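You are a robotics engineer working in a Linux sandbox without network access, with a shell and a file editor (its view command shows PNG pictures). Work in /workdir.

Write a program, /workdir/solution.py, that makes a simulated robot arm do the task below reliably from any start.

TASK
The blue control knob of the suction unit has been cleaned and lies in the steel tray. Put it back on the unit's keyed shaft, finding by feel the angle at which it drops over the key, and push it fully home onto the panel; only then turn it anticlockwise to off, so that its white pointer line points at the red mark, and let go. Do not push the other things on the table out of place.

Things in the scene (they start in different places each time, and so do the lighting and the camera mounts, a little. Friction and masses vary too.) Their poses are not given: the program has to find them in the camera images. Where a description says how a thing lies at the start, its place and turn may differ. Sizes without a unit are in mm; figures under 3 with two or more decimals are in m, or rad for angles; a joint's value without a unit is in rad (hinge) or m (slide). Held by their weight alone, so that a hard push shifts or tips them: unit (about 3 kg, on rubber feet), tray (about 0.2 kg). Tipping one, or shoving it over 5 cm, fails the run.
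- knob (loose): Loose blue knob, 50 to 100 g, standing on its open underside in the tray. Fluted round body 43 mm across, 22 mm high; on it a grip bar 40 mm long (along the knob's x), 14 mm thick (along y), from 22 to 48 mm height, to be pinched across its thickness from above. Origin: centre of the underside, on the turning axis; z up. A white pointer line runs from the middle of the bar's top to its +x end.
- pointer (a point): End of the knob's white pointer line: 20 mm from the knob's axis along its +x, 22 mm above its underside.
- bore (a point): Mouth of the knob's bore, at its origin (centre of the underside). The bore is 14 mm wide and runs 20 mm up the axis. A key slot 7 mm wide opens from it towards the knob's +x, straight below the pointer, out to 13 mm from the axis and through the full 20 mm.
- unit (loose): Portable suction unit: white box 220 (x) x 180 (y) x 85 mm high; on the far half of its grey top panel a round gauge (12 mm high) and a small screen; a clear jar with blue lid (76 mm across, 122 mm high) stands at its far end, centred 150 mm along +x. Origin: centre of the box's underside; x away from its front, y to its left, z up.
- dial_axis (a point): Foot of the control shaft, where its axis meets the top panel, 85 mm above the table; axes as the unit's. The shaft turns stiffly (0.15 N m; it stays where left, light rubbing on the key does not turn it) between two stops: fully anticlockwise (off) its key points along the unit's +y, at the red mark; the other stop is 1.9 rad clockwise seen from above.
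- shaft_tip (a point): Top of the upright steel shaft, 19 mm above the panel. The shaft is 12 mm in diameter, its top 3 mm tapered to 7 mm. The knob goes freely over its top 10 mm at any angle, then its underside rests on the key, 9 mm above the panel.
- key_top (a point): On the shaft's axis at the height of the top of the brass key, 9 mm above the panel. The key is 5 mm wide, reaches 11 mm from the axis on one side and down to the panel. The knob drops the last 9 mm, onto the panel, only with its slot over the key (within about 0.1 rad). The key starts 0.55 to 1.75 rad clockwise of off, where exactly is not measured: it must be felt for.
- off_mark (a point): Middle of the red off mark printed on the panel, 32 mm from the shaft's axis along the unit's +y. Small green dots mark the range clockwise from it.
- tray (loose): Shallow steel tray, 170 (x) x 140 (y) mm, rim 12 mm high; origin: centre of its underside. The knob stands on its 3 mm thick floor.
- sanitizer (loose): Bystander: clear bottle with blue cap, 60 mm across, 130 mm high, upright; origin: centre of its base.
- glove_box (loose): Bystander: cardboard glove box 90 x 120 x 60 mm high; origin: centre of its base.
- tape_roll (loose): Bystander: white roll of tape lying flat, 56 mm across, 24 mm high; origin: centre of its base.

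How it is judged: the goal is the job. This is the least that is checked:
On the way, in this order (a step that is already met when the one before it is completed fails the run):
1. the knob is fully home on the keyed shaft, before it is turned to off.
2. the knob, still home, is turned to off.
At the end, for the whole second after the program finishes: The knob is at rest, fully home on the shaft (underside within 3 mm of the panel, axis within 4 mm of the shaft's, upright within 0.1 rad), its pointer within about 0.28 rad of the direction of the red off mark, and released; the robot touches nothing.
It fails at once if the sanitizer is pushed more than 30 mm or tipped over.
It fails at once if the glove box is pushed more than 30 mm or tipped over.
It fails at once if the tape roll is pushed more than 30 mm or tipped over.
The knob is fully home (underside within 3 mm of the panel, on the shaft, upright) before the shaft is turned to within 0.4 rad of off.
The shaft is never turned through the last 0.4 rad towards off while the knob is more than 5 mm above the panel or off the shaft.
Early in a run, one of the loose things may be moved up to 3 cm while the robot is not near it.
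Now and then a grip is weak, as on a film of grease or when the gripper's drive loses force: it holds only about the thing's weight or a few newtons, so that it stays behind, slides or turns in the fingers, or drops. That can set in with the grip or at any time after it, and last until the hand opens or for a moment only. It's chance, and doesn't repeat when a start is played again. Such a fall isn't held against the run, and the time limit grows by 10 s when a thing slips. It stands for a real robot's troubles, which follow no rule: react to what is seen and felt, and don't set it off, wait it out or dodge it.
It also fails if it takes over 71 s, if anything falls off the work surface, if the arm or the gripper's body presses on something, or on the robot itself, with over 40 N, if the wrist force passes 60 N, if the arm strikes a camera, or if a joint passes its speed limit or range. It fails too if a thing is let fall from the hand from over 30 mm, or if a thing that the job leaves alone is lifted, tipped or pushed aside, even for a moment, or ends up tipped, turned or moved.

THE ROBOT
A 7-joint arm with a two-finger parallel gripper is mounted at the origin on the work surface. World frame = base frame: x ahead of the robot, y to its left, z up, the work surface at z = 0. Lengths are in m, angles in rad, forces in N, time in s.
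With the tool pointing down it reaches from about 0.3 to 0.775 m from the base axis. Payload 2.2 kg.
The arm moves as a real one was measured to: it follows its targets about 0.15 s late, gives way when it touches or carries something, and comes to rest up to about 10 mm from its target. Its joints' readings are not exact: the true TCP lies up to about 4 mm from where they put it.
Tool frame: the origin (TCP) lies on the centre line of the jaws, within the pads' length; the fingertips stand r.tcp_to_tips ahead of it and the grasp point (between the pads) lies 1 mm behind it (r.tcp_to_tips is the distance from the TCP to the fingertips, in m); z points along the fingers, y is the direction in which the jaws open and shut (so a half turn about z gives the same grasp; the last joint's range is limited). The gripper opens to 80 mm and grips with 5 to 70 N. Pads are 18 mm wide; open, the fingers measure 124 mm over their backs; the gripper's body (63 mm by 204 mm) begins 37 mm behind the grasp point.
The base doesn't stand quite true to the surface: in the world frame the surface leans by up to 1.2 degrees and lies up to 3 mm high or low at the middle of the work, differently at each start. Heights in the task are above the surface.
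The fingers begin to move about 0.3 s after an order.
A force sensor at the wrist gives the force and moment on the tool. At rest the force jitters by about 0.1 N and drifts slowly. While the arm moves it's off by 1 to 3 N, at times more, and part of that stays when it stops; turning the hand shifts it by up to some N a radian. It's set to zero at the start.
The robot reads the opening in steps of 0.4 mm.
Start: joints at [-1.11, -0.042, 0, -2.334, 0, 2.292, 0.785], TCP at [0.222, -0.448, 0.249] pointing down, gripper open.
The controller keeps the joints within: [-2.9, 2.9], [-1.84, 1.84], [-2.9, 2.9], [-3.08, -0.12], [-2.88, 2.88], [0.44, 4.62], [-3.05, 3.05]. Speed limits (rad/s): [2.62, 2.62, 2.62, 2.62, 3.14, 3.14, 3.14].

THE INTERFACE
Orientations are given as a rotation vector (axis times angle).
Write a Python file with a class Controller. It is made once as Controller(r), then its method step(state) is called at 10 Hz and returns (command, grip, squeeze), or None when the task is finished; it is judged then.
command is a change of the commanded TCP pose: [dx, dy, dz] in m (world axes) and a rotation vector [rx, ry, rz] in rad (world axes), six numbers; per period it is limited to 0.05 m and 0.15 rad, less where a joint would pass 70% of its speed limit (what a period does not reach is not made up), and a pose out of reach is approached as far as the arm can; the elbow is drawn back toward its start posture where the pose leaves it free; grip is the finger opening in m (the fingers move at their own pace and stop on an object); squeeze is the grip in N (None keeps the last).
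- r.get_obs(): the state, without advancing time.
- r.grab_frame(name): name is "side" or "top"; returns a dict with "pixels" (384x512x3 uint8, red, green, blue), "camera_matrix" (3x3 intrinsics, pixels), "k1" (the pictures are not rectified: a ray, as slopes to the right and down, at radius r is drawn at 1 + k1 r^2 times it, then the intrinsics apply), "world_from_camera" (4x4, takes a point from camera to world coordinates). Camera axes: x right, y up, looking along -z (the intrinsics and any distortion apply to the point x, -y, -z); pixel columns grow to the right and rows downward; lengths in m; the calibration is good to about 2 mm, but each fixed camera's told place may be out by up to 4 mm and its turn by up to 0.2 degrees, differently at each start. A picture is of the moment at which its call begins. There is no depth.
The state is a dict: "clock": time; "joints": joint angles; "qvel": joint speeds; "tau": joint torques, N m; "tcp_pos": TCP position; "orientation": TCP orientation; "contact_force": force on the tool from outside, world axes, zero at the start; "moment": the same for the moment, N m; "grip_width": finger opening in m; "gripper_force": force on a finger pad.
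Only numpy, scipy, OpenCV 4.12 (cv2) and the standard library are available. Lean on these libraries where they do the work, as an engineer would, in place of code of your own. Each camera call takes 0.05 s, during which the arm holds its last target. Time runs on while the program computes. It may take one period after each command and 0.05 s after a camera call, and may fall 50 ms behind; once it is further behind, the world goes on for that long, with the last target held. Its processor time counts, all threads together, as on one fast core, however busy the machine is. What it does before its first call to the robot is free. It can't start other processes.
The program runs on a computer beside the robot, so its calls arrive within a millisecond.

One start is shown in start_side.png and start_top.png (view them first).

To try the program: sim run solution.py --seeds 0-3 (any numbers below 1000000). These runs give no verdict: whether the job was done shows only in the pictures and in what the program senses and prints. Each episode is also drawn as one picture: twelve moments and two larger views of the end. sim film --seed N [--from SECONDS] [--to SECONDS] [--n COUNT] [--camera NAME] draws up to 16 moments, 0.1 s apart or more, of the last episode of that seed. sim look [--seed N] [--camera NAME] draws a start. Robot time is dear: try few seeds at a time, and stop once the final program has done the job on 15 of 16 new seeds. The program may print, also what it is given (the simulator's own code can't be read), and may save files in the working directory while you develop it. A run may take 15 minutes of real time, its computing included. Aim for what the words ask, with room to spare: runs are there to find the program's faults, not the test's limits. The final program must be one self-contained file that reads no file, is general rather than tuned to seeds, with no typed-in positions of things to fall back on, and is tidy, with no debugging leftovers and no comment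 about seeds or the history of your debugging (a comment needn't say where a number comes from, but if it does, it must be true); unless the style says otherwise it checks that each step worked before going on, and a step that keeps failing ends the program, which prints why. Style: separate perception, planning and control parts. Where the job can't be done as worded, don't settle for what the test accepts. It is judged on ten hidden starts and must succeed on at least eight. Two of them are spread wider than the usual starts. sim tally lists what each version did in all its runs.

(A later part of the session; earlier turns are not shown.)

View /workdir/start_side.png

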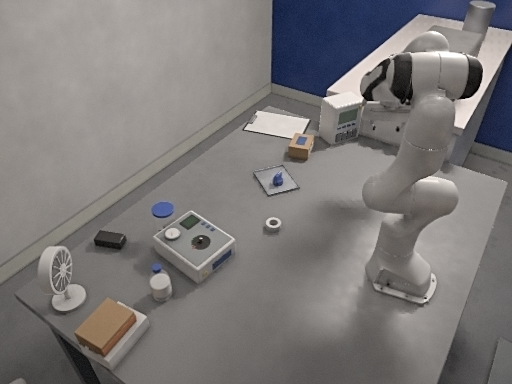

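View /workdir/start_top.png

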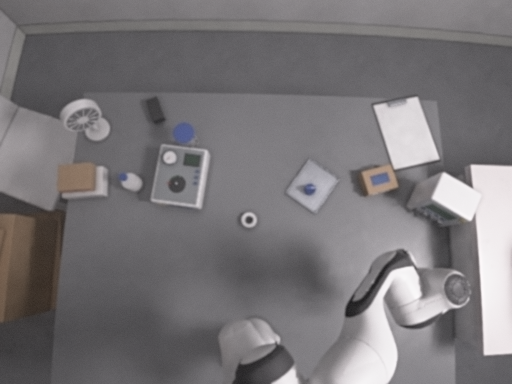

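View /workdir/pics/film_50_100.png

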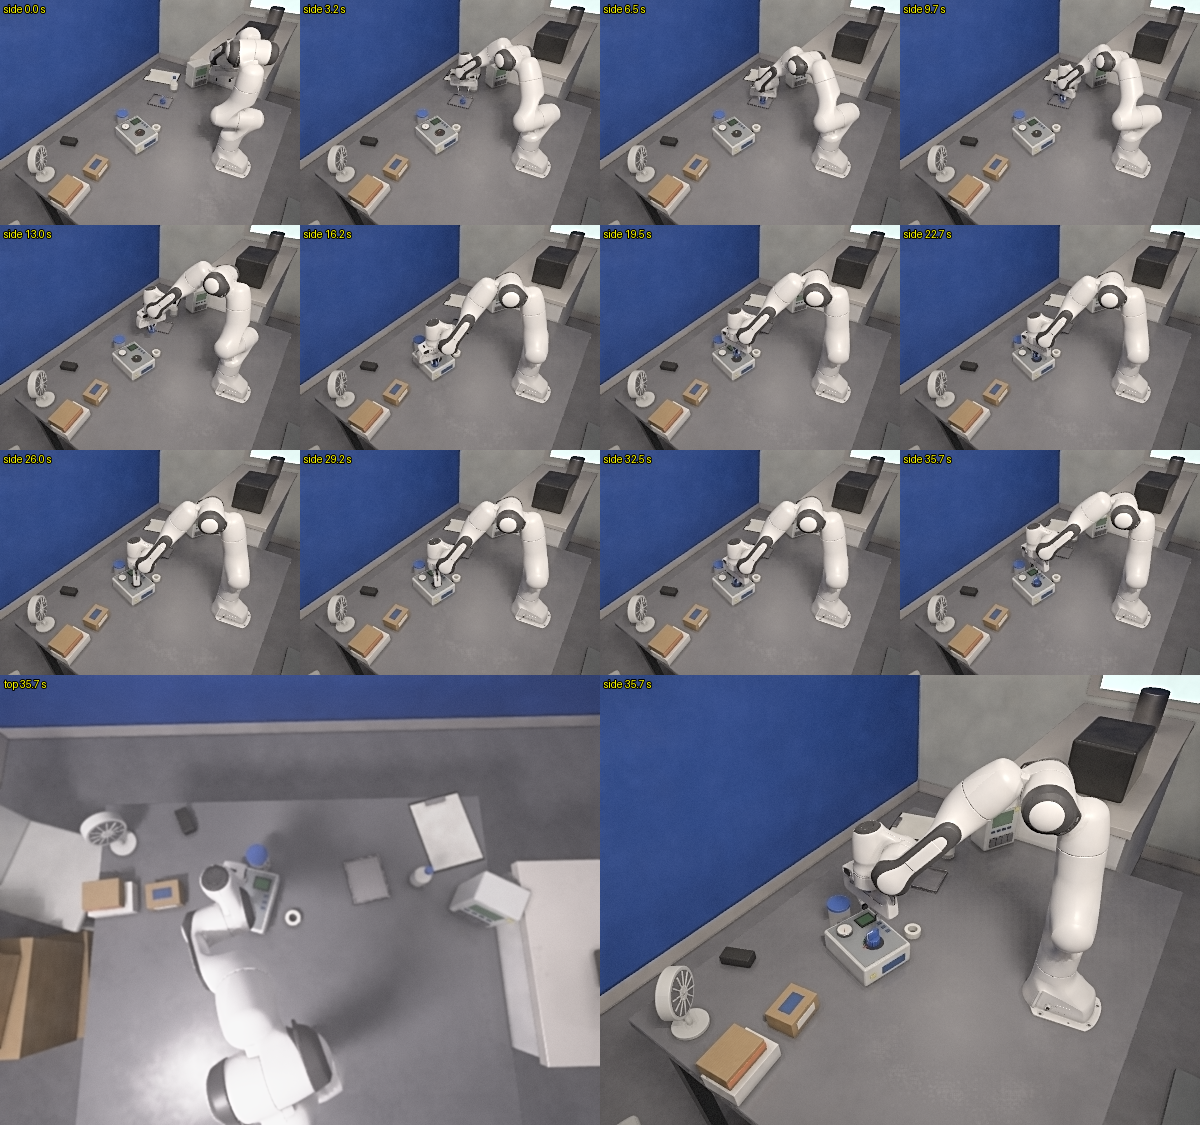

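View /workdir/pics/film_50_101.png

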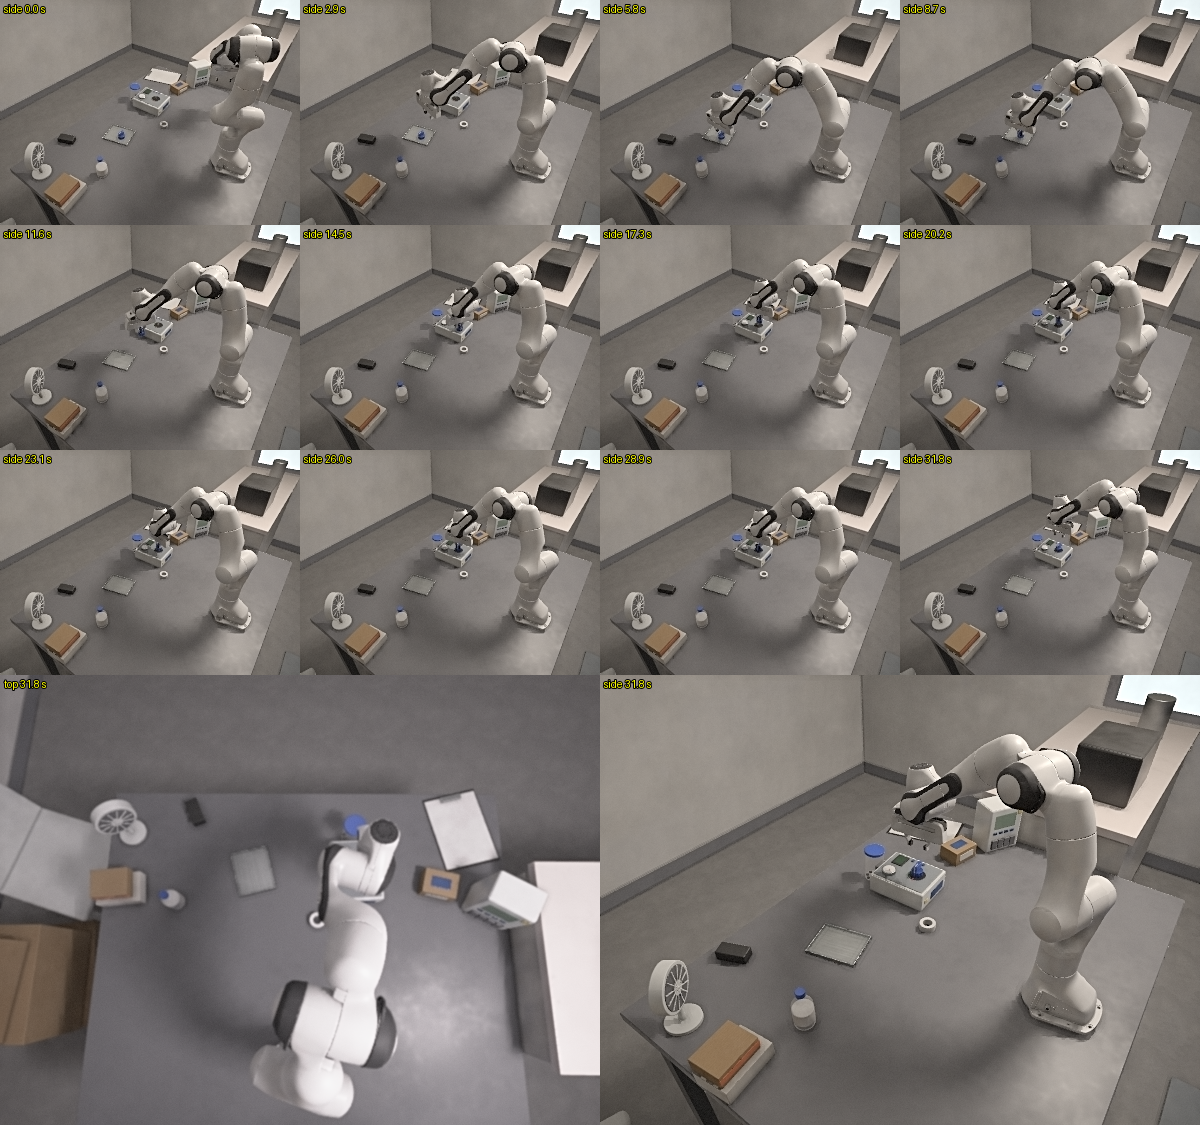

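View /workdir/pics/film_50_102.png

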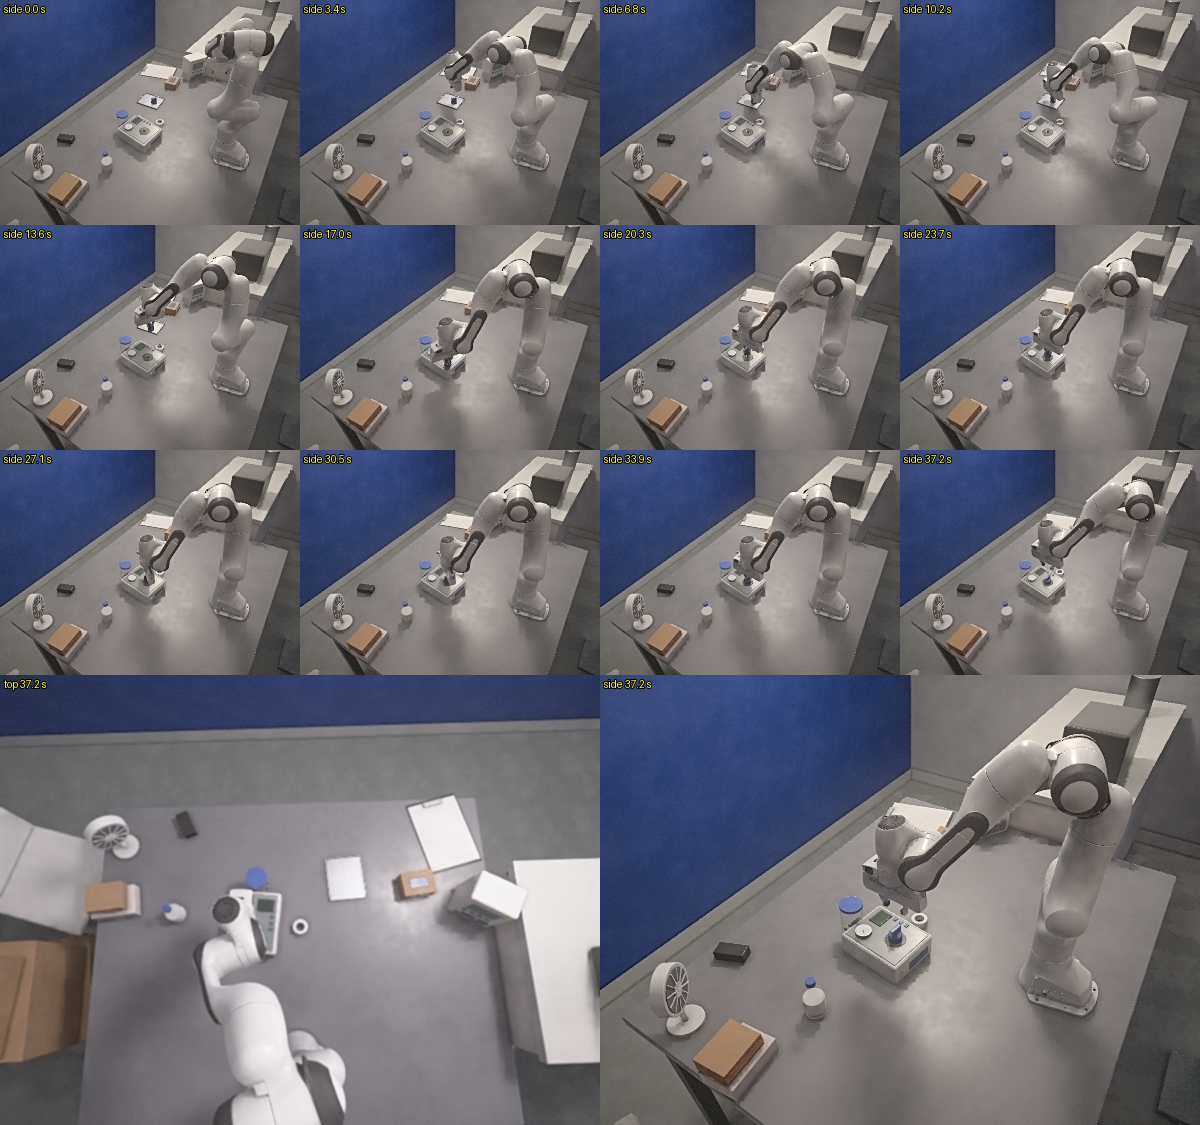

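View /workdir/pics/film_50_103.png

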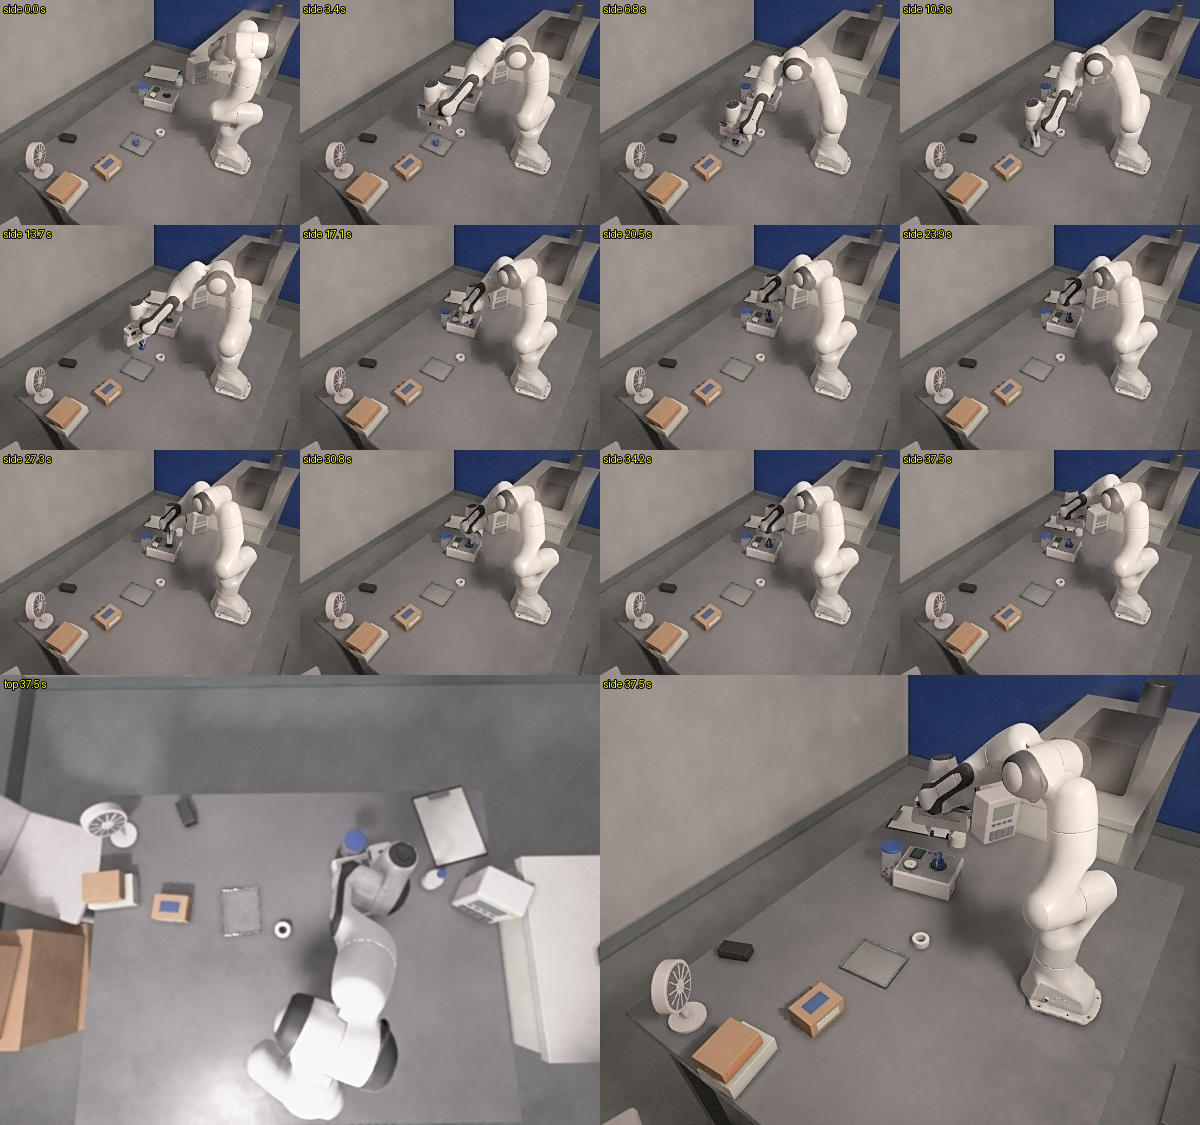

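```bash
cd /workdir && sim run solution.py --seeds 104-107
```

```text
seed 104: ran (36.67 s, 0.97 s of it while the program computed)
  peaks (forces smoothed over 0.04 s; joint_speed as a share of its limit): {'wrist_N': 12.92, 'joint_speed': 0.42}
  printed:
    Finished at 35.0 s: the knob is home and at off.
seed 105: ran (33.29 s, 0.89 s of it while the program computed)
  peaks (forces smoothed over 0.04 s; joint_speed as a share of its limit): {'wrist_N': 16.21, 'joint_speed': 0.41}
  printed:
    Finished at 31.7 s: the knob is home and at off.
seed 106: ran (33.49 s, 0.89 s of it while the program computed)
  peaks (forces smoothed over 0.04 s; joint_speed as a share of its limit): {'wrist_N': 15.21, 'joint_speed': 0.43}
  printed:
    Finished at 31.9 s: the knob is home and at off.
seed 107: ran (34.33 s, 1.02 s of it while the program computed)
  peaks (forces smoothed over 0.04 s; joint_speed as a share of its limit): {'wrist_N': 16.25, 'joint_speed': 0.45}
  printed:
    Finished at 32.6 s: the knob is home and at off.
seed 104 drawn, picture: /workdir/pics/film_54_104.png
seed 105 drawn, picture: /workdir/pics/film_54_105.png
seed 106 drawn, picture: /workdir/pics/film_54_106.png
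seed 107 drawn, picture: /workdir/pics/film_54_107.png
4 run
```

```bash
cd /workdir && sim run solution.py --seeds 108-111
```

```text
seed 108: ran (31.97 s, 0.67 s of it while the program computed)
  peaks (forces smoothed over 0.04 s; joint_speed as a share of its limit): {'wrist_N': 15.72, 'joint_speed': 0.39}
  printed:
    Finished at 30.4 s: the knob is home and at off.
seed 109: ran (32.02 s, 0.72 s of it while the program computed)
  peaks (forces smoothed over 0.04 s; joint_speed as a share of its limit): {'wrist_N': 14.5, 'joint_speed': 0.41}
  printed:
    Finished at 30.5 s: the knob is home and at off.
seed 110: ran (35.72 s, 0.92 s of it while the program computed)
  peaks (forces smoothed over 0.04 s; joint_speed as a share of its limit): {'wrist_N': 16.6, 'joint_speed': 0.4}
  printed:
    Finished at 34.2 s: the knob is home and at off.
seed 111: ran (32.78 s, 0.88 s of it while the program computed)
  peaks (forces smoothed over 0.04 s; joint_speed as a share of its limit): {'wrist_N': 15.53, 'joint_speed': 0.41}
  printed:
    Finished at 31.2 s: the knob is home and at off.
seed 108 drawn, picture: /workdir/pics/film_58_108.png
seed 109 drawn, picture: /workdir/pics/film_58_109.png
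seed 110 drawn, picture: /workdir/pics/film_58_110.png
seed 111 drawn, picture: /workdir/pics/film_58_111.png
4 run
```

```bash
cd /workdir && sim run solution.py --seeds 112-115; sim tally | tail -3
```

```text
seed 112: ran (36.01 s, 1.11 s of it while the program computed)
  peaks (forces smoothed over 0.04 s; joint_speed as a share of its limit): {'wrist_N': 15.68, 'joint_speed': 0.42}
  printed:
    Finished at 34.5 s: the knob is home and at off.
seed 113: ran (33.02 s, 1.02 s of it while the program computed)
  peaks (forces smoothed over 0.04 s; joint_speed as a share of its limit): {'wrist_N': 13.75, 'joint_speed': 0.41}
  printed:
    Finished at 31.4 s: the knob is home and at off.
seed 114: stopped at 81.00 s: out of time (81.0 s, 1.98 s of it while the program computed)
  peaks (forces smoothed over 0.04 s; joint_speed as a share of its limit): {'wrist_N': 20.14, 'joint_speed': 0.41}
  printed:
    At 33.5 s: the knob does not go down onto the panel.
    At 49.4 s: the knob did not drop over the key.
    At 64.0 s: the knob is stuck on the key.
    At 74.0 s: the knob is stuck on the key.
seed 115: ran (33.16 s, 1.06 s of it while the program computed)
  peaks (forces smoothed over 0.04 s; joint_speed as a share of its limit): {'wrist_N': 13.92, 'joint_speed': 0.43}
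  printed:
    Finished at 31.6 s: the knob is home and at off.
seed 112 drawn, picture: /workdir/pics/film_62_112.png
seed 113 drawn, picture: /workdir/pics/film_62_113.png
seed 114 drawn, picture: /workdir/pics/film_62_114.png
seed 115 drawn, picture: /workdir/pics/film_62_115.png
4 run
version 13, dev/x_heavy.py: 2 runs, on seeds 5-6; peak wrist force 18 N, highest fall 0 mm, largest shift of a thing to be left alone 0 mm
version 14, dev/x_heavy.py: 2 runs, on seeds 5-6; peak wrist force 19 N, highest fall 0 mm, largest shift of a thing to be left alone 0 mm
version 15, solution.py as it stands: 16 runs, on seeds 100-115; peak wrist force 20 N, highest fall 0 mm, largest shift of a thing to be left alone 0 mm
```

```bash
cd /workdir && sim film --seed 114 --from 22 --to 52 --n 16 --camera side; python3 - <<'E'
import cv2,glob,numpy as np
tiles=[]
for s in range(100,116):
    f=sorted(glob.glob(f'pics/film_*_{s}.png'),key=lambda p:int(p.split('_')[1]))[0]
    im=cv2.imread(f)[675:,600:]
    b,g,r=[im[...,i].astype(float) for i in range(3)]
    m=np.uint8((b-(r+g)/2>35)); 
    n,l,st,c=cv2.connectedComponentsWithStats(m)
    # knob: blue blob nearest a light-grey panel in the work area
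    best=None
    for i in range(1,n):
        x,y=c[i]
        if 60<st[i,4]<500 and 230<x<380 and 150<y<300:
            win=im[int(y)-22:int(y)+22,int(x)-22:int(x)+22].astype(float)
            sc=x+0.0*win.mean()
            if st[i,3]>=st[i,2]*0.9 and (best is None or sc>best[0]): best=(sc,x,y)
    x,y=(int(best[1]),int(best[2])) if best else (300,220)
    t=cv2.resize(im[y-30:y+30,x-36:x+36],None,fx=5,fy=5,interpolation=cv2.INTER_CUBIC)
    cv2.putText(t,str(s),(4,20),0,0.7,(0,255,255),2); tiles.append(t)
cv2.imwrite('/tmp/ends.png',np.vstack([np.hstack(tiles[i:i+4]) for i in range(0,16,4)]))
E
```

View /tmp/ends.png

View /workdir/pics/film_62_114.png

```text
picture: /workdir/pics/part_2_114.png
```

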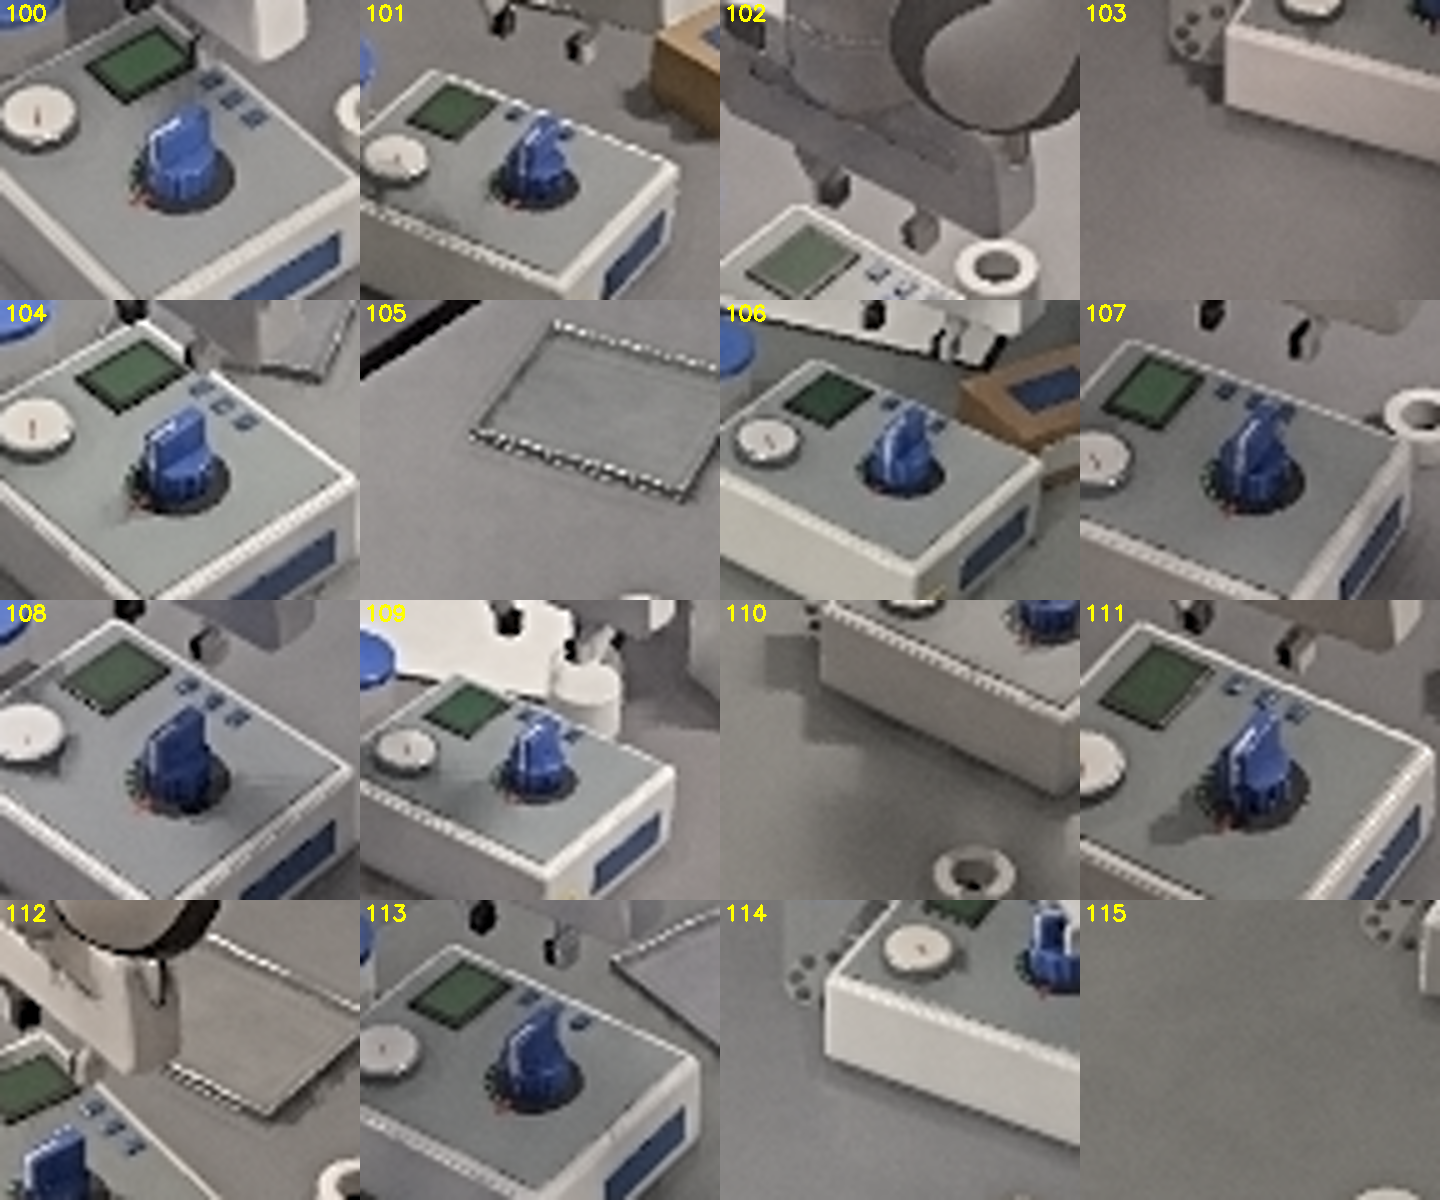

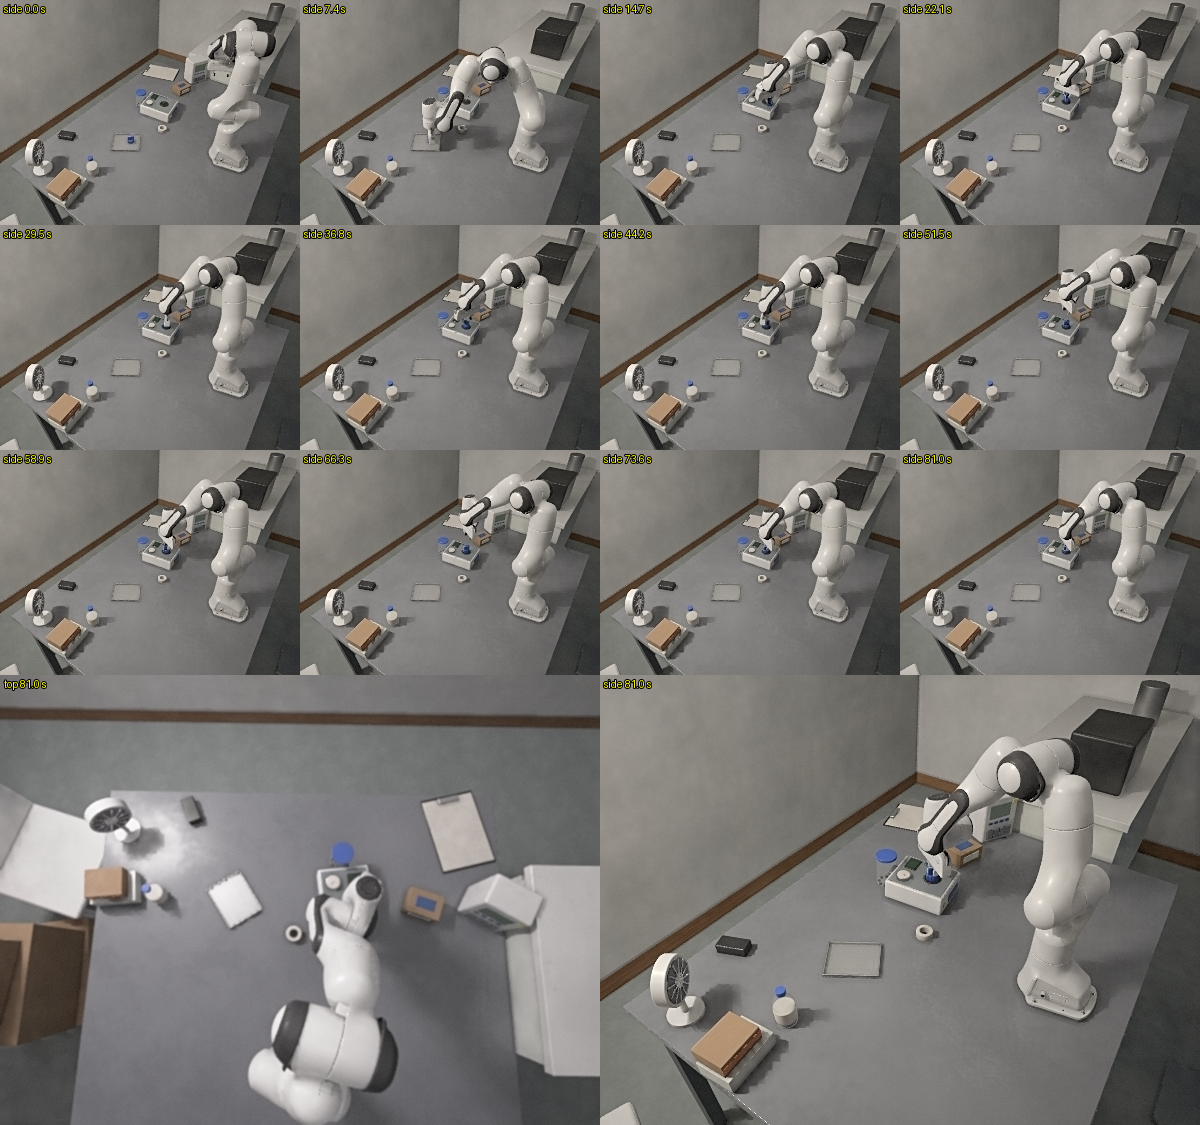

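```bash
cd /workdir && python3 - <<'E'
import cv2,glob,numpy as np
tiles=[]
for s in (102,103,105,110,112,114,115,100):
    f=glob.glob(f'pics/film_*_{s}.png')[0]
    im=cv2.imread(f)[675:,600:]
    t=cv2.resize(im[150:300,235:385],None,fx=3,fy=3,interpolation=cv2.INTER_CUBIC)
    cv2.putText(t,str(s),(4,20),0,0.7,(0,255,255),2); tiles.append(t)
cv2.imwrite('/tmp/ends.png',np.vstack([np.hstack(tiles[i:i+4]) for i in range(0,8,4)]))
im=cv2.imread('pics/part_2_114.png');print(im.shape)
E
```

View /tmp/ends.png

View /workdir/pics/part_2_114.png

```text
(900, 1200, 3)
```

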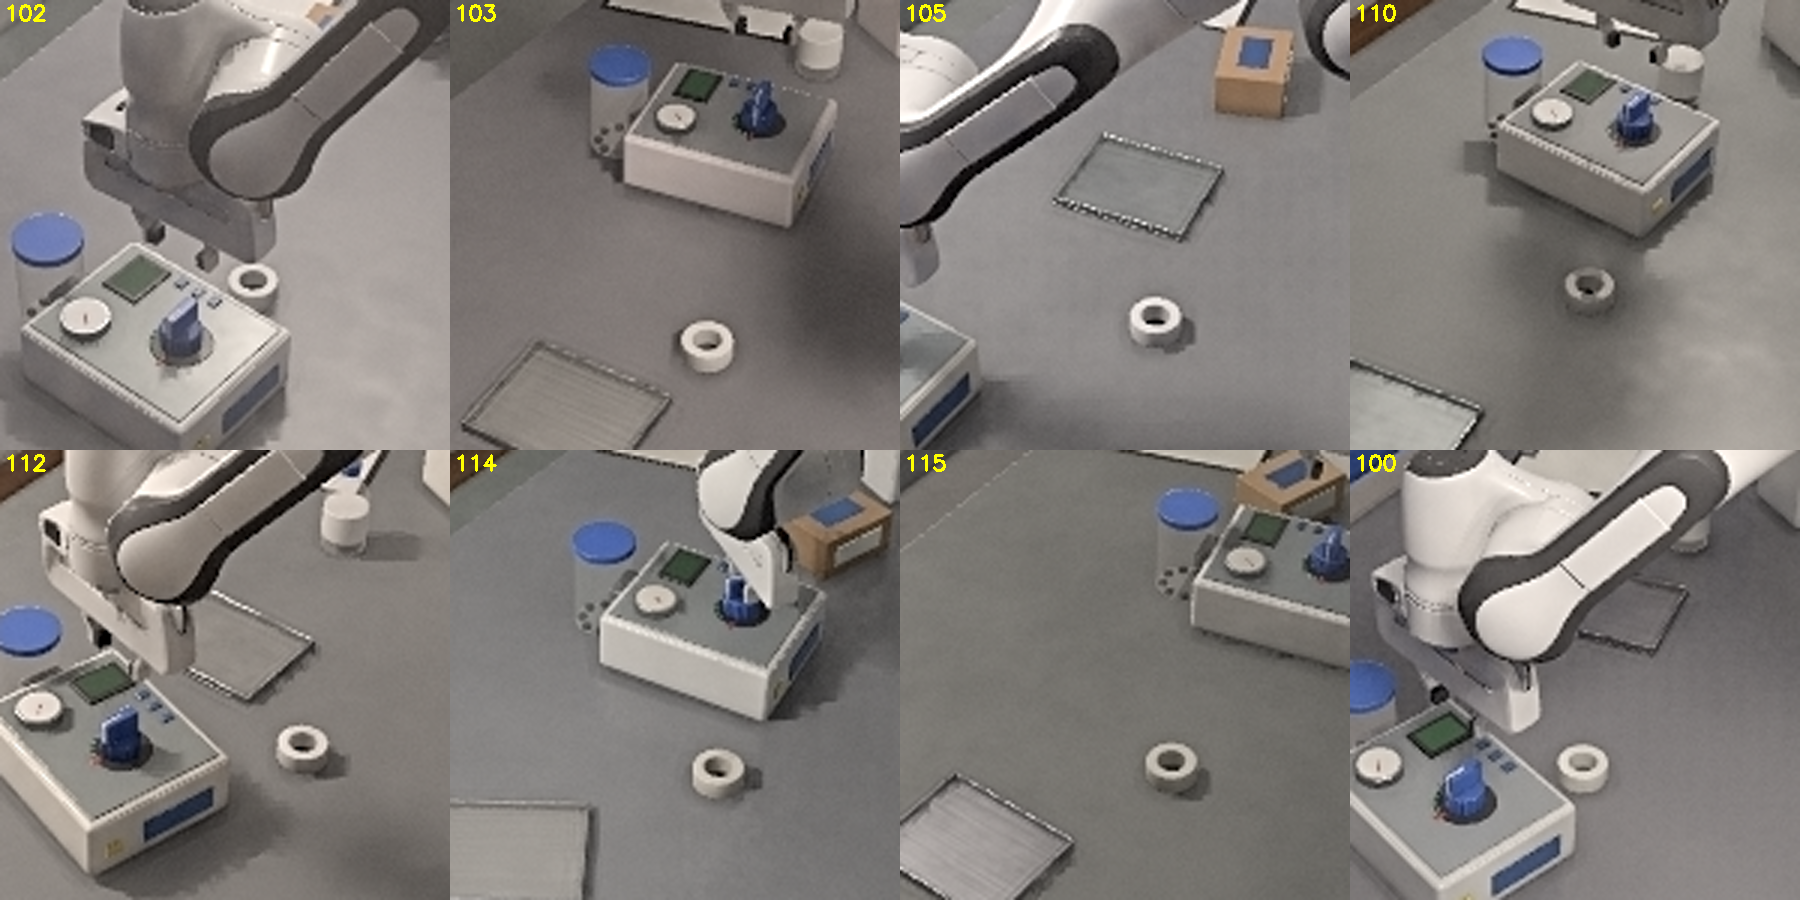

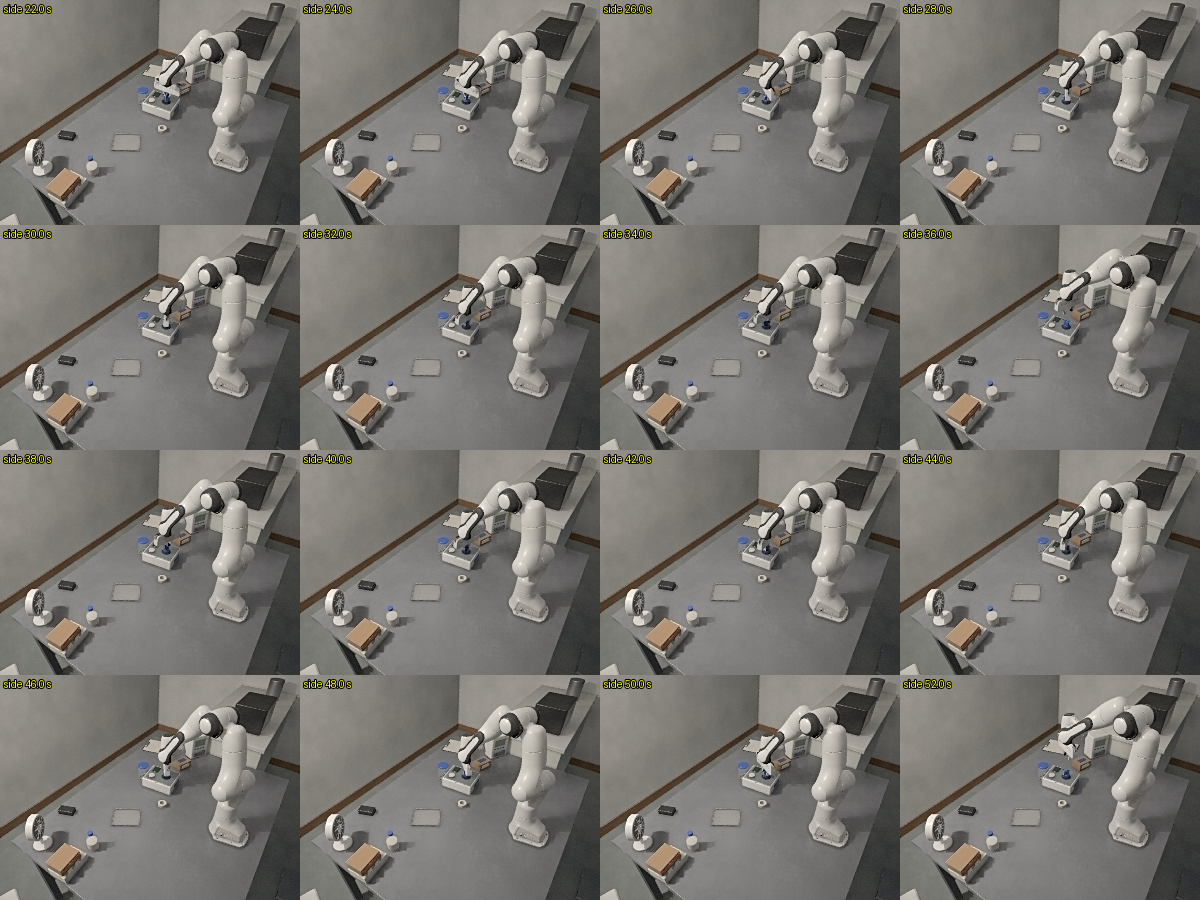

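```bash
cd /workdir && for t in 20.5 36 52 66.3; do sim film --seed 114 --from $t --to $(python3 -c "print($t+0.1)") --n 2 --camera side; done; python3 - <<'E'
import cv2,glob,numpy as np,os
fs=sorted(glob.glob('pics/part_*_114.png'),key=os.path.getmtime)[-4:]
tiles=[]
for f in fs:
    im=cv2.imread(f);print(f,im.shape)
    w=im.shape[1]//2 if im.shape[0]>300 else 300
    k=w/600
    t=cv2.resize(im[int(160*k):int(235*k),int(295*k):int(370*k)],(450,450),interpolation=cv2.INTER_CUBIC);tiles.append(t)
im=cv2.imread(glob.glob('pics/film_*_105.png')[0])[675:,600:]
tiles.append(cv2.resize(im[220:320,160:260],(450,450),interpolation=cv2.INTER_CUBIC))
im=cv2.imread(glob.glob('pics/film_*_110.png')[0])[675:,600:]
tiles.append(cv2.resize(im[155:230,292:367],(450,450),interpolation=cv2.INTER_CUBIC))
cv2.imwrite('/tmp/ends.png',np.vstack([np.hstack(tiles[:3]),np.hstack(tiles[3:])]))
E
```

View /tmp/ends.png

```text
picture: /workdir/pics/part_3_114.png
picture: /workdir/pics/part_4_114.png
picture: /workdir/pics/part_5_114.png
picture: /workdir/pics/part_6_114.png
pics/part_3_114.png (450, 1200, 3)
pics/part_4_114.png (450, 1200, 3)
pics/part_5_114.png (450, 1200, 3)
pics/part_6_114.png (450, 1200, 3)
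```

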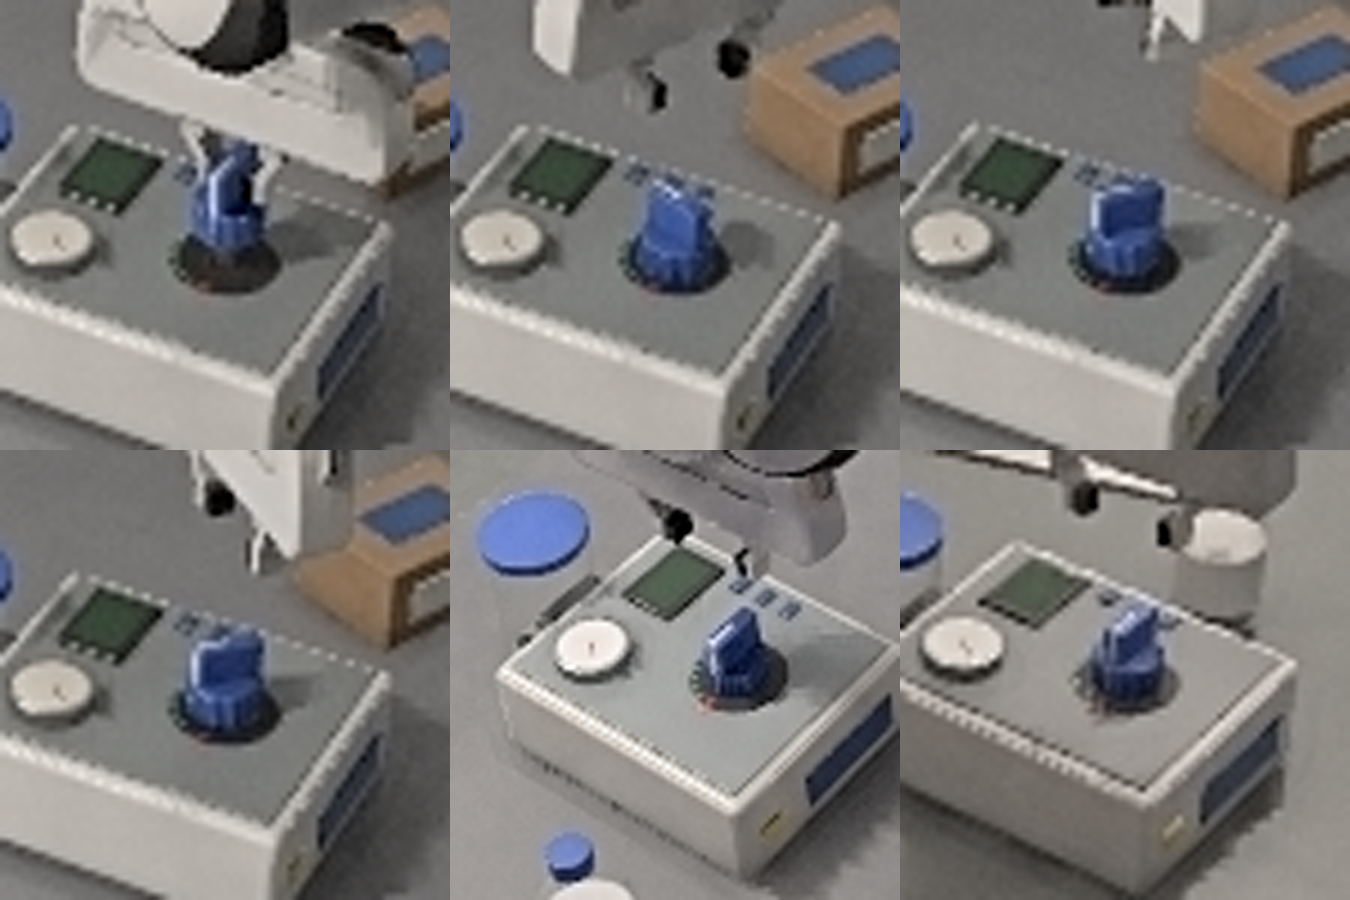

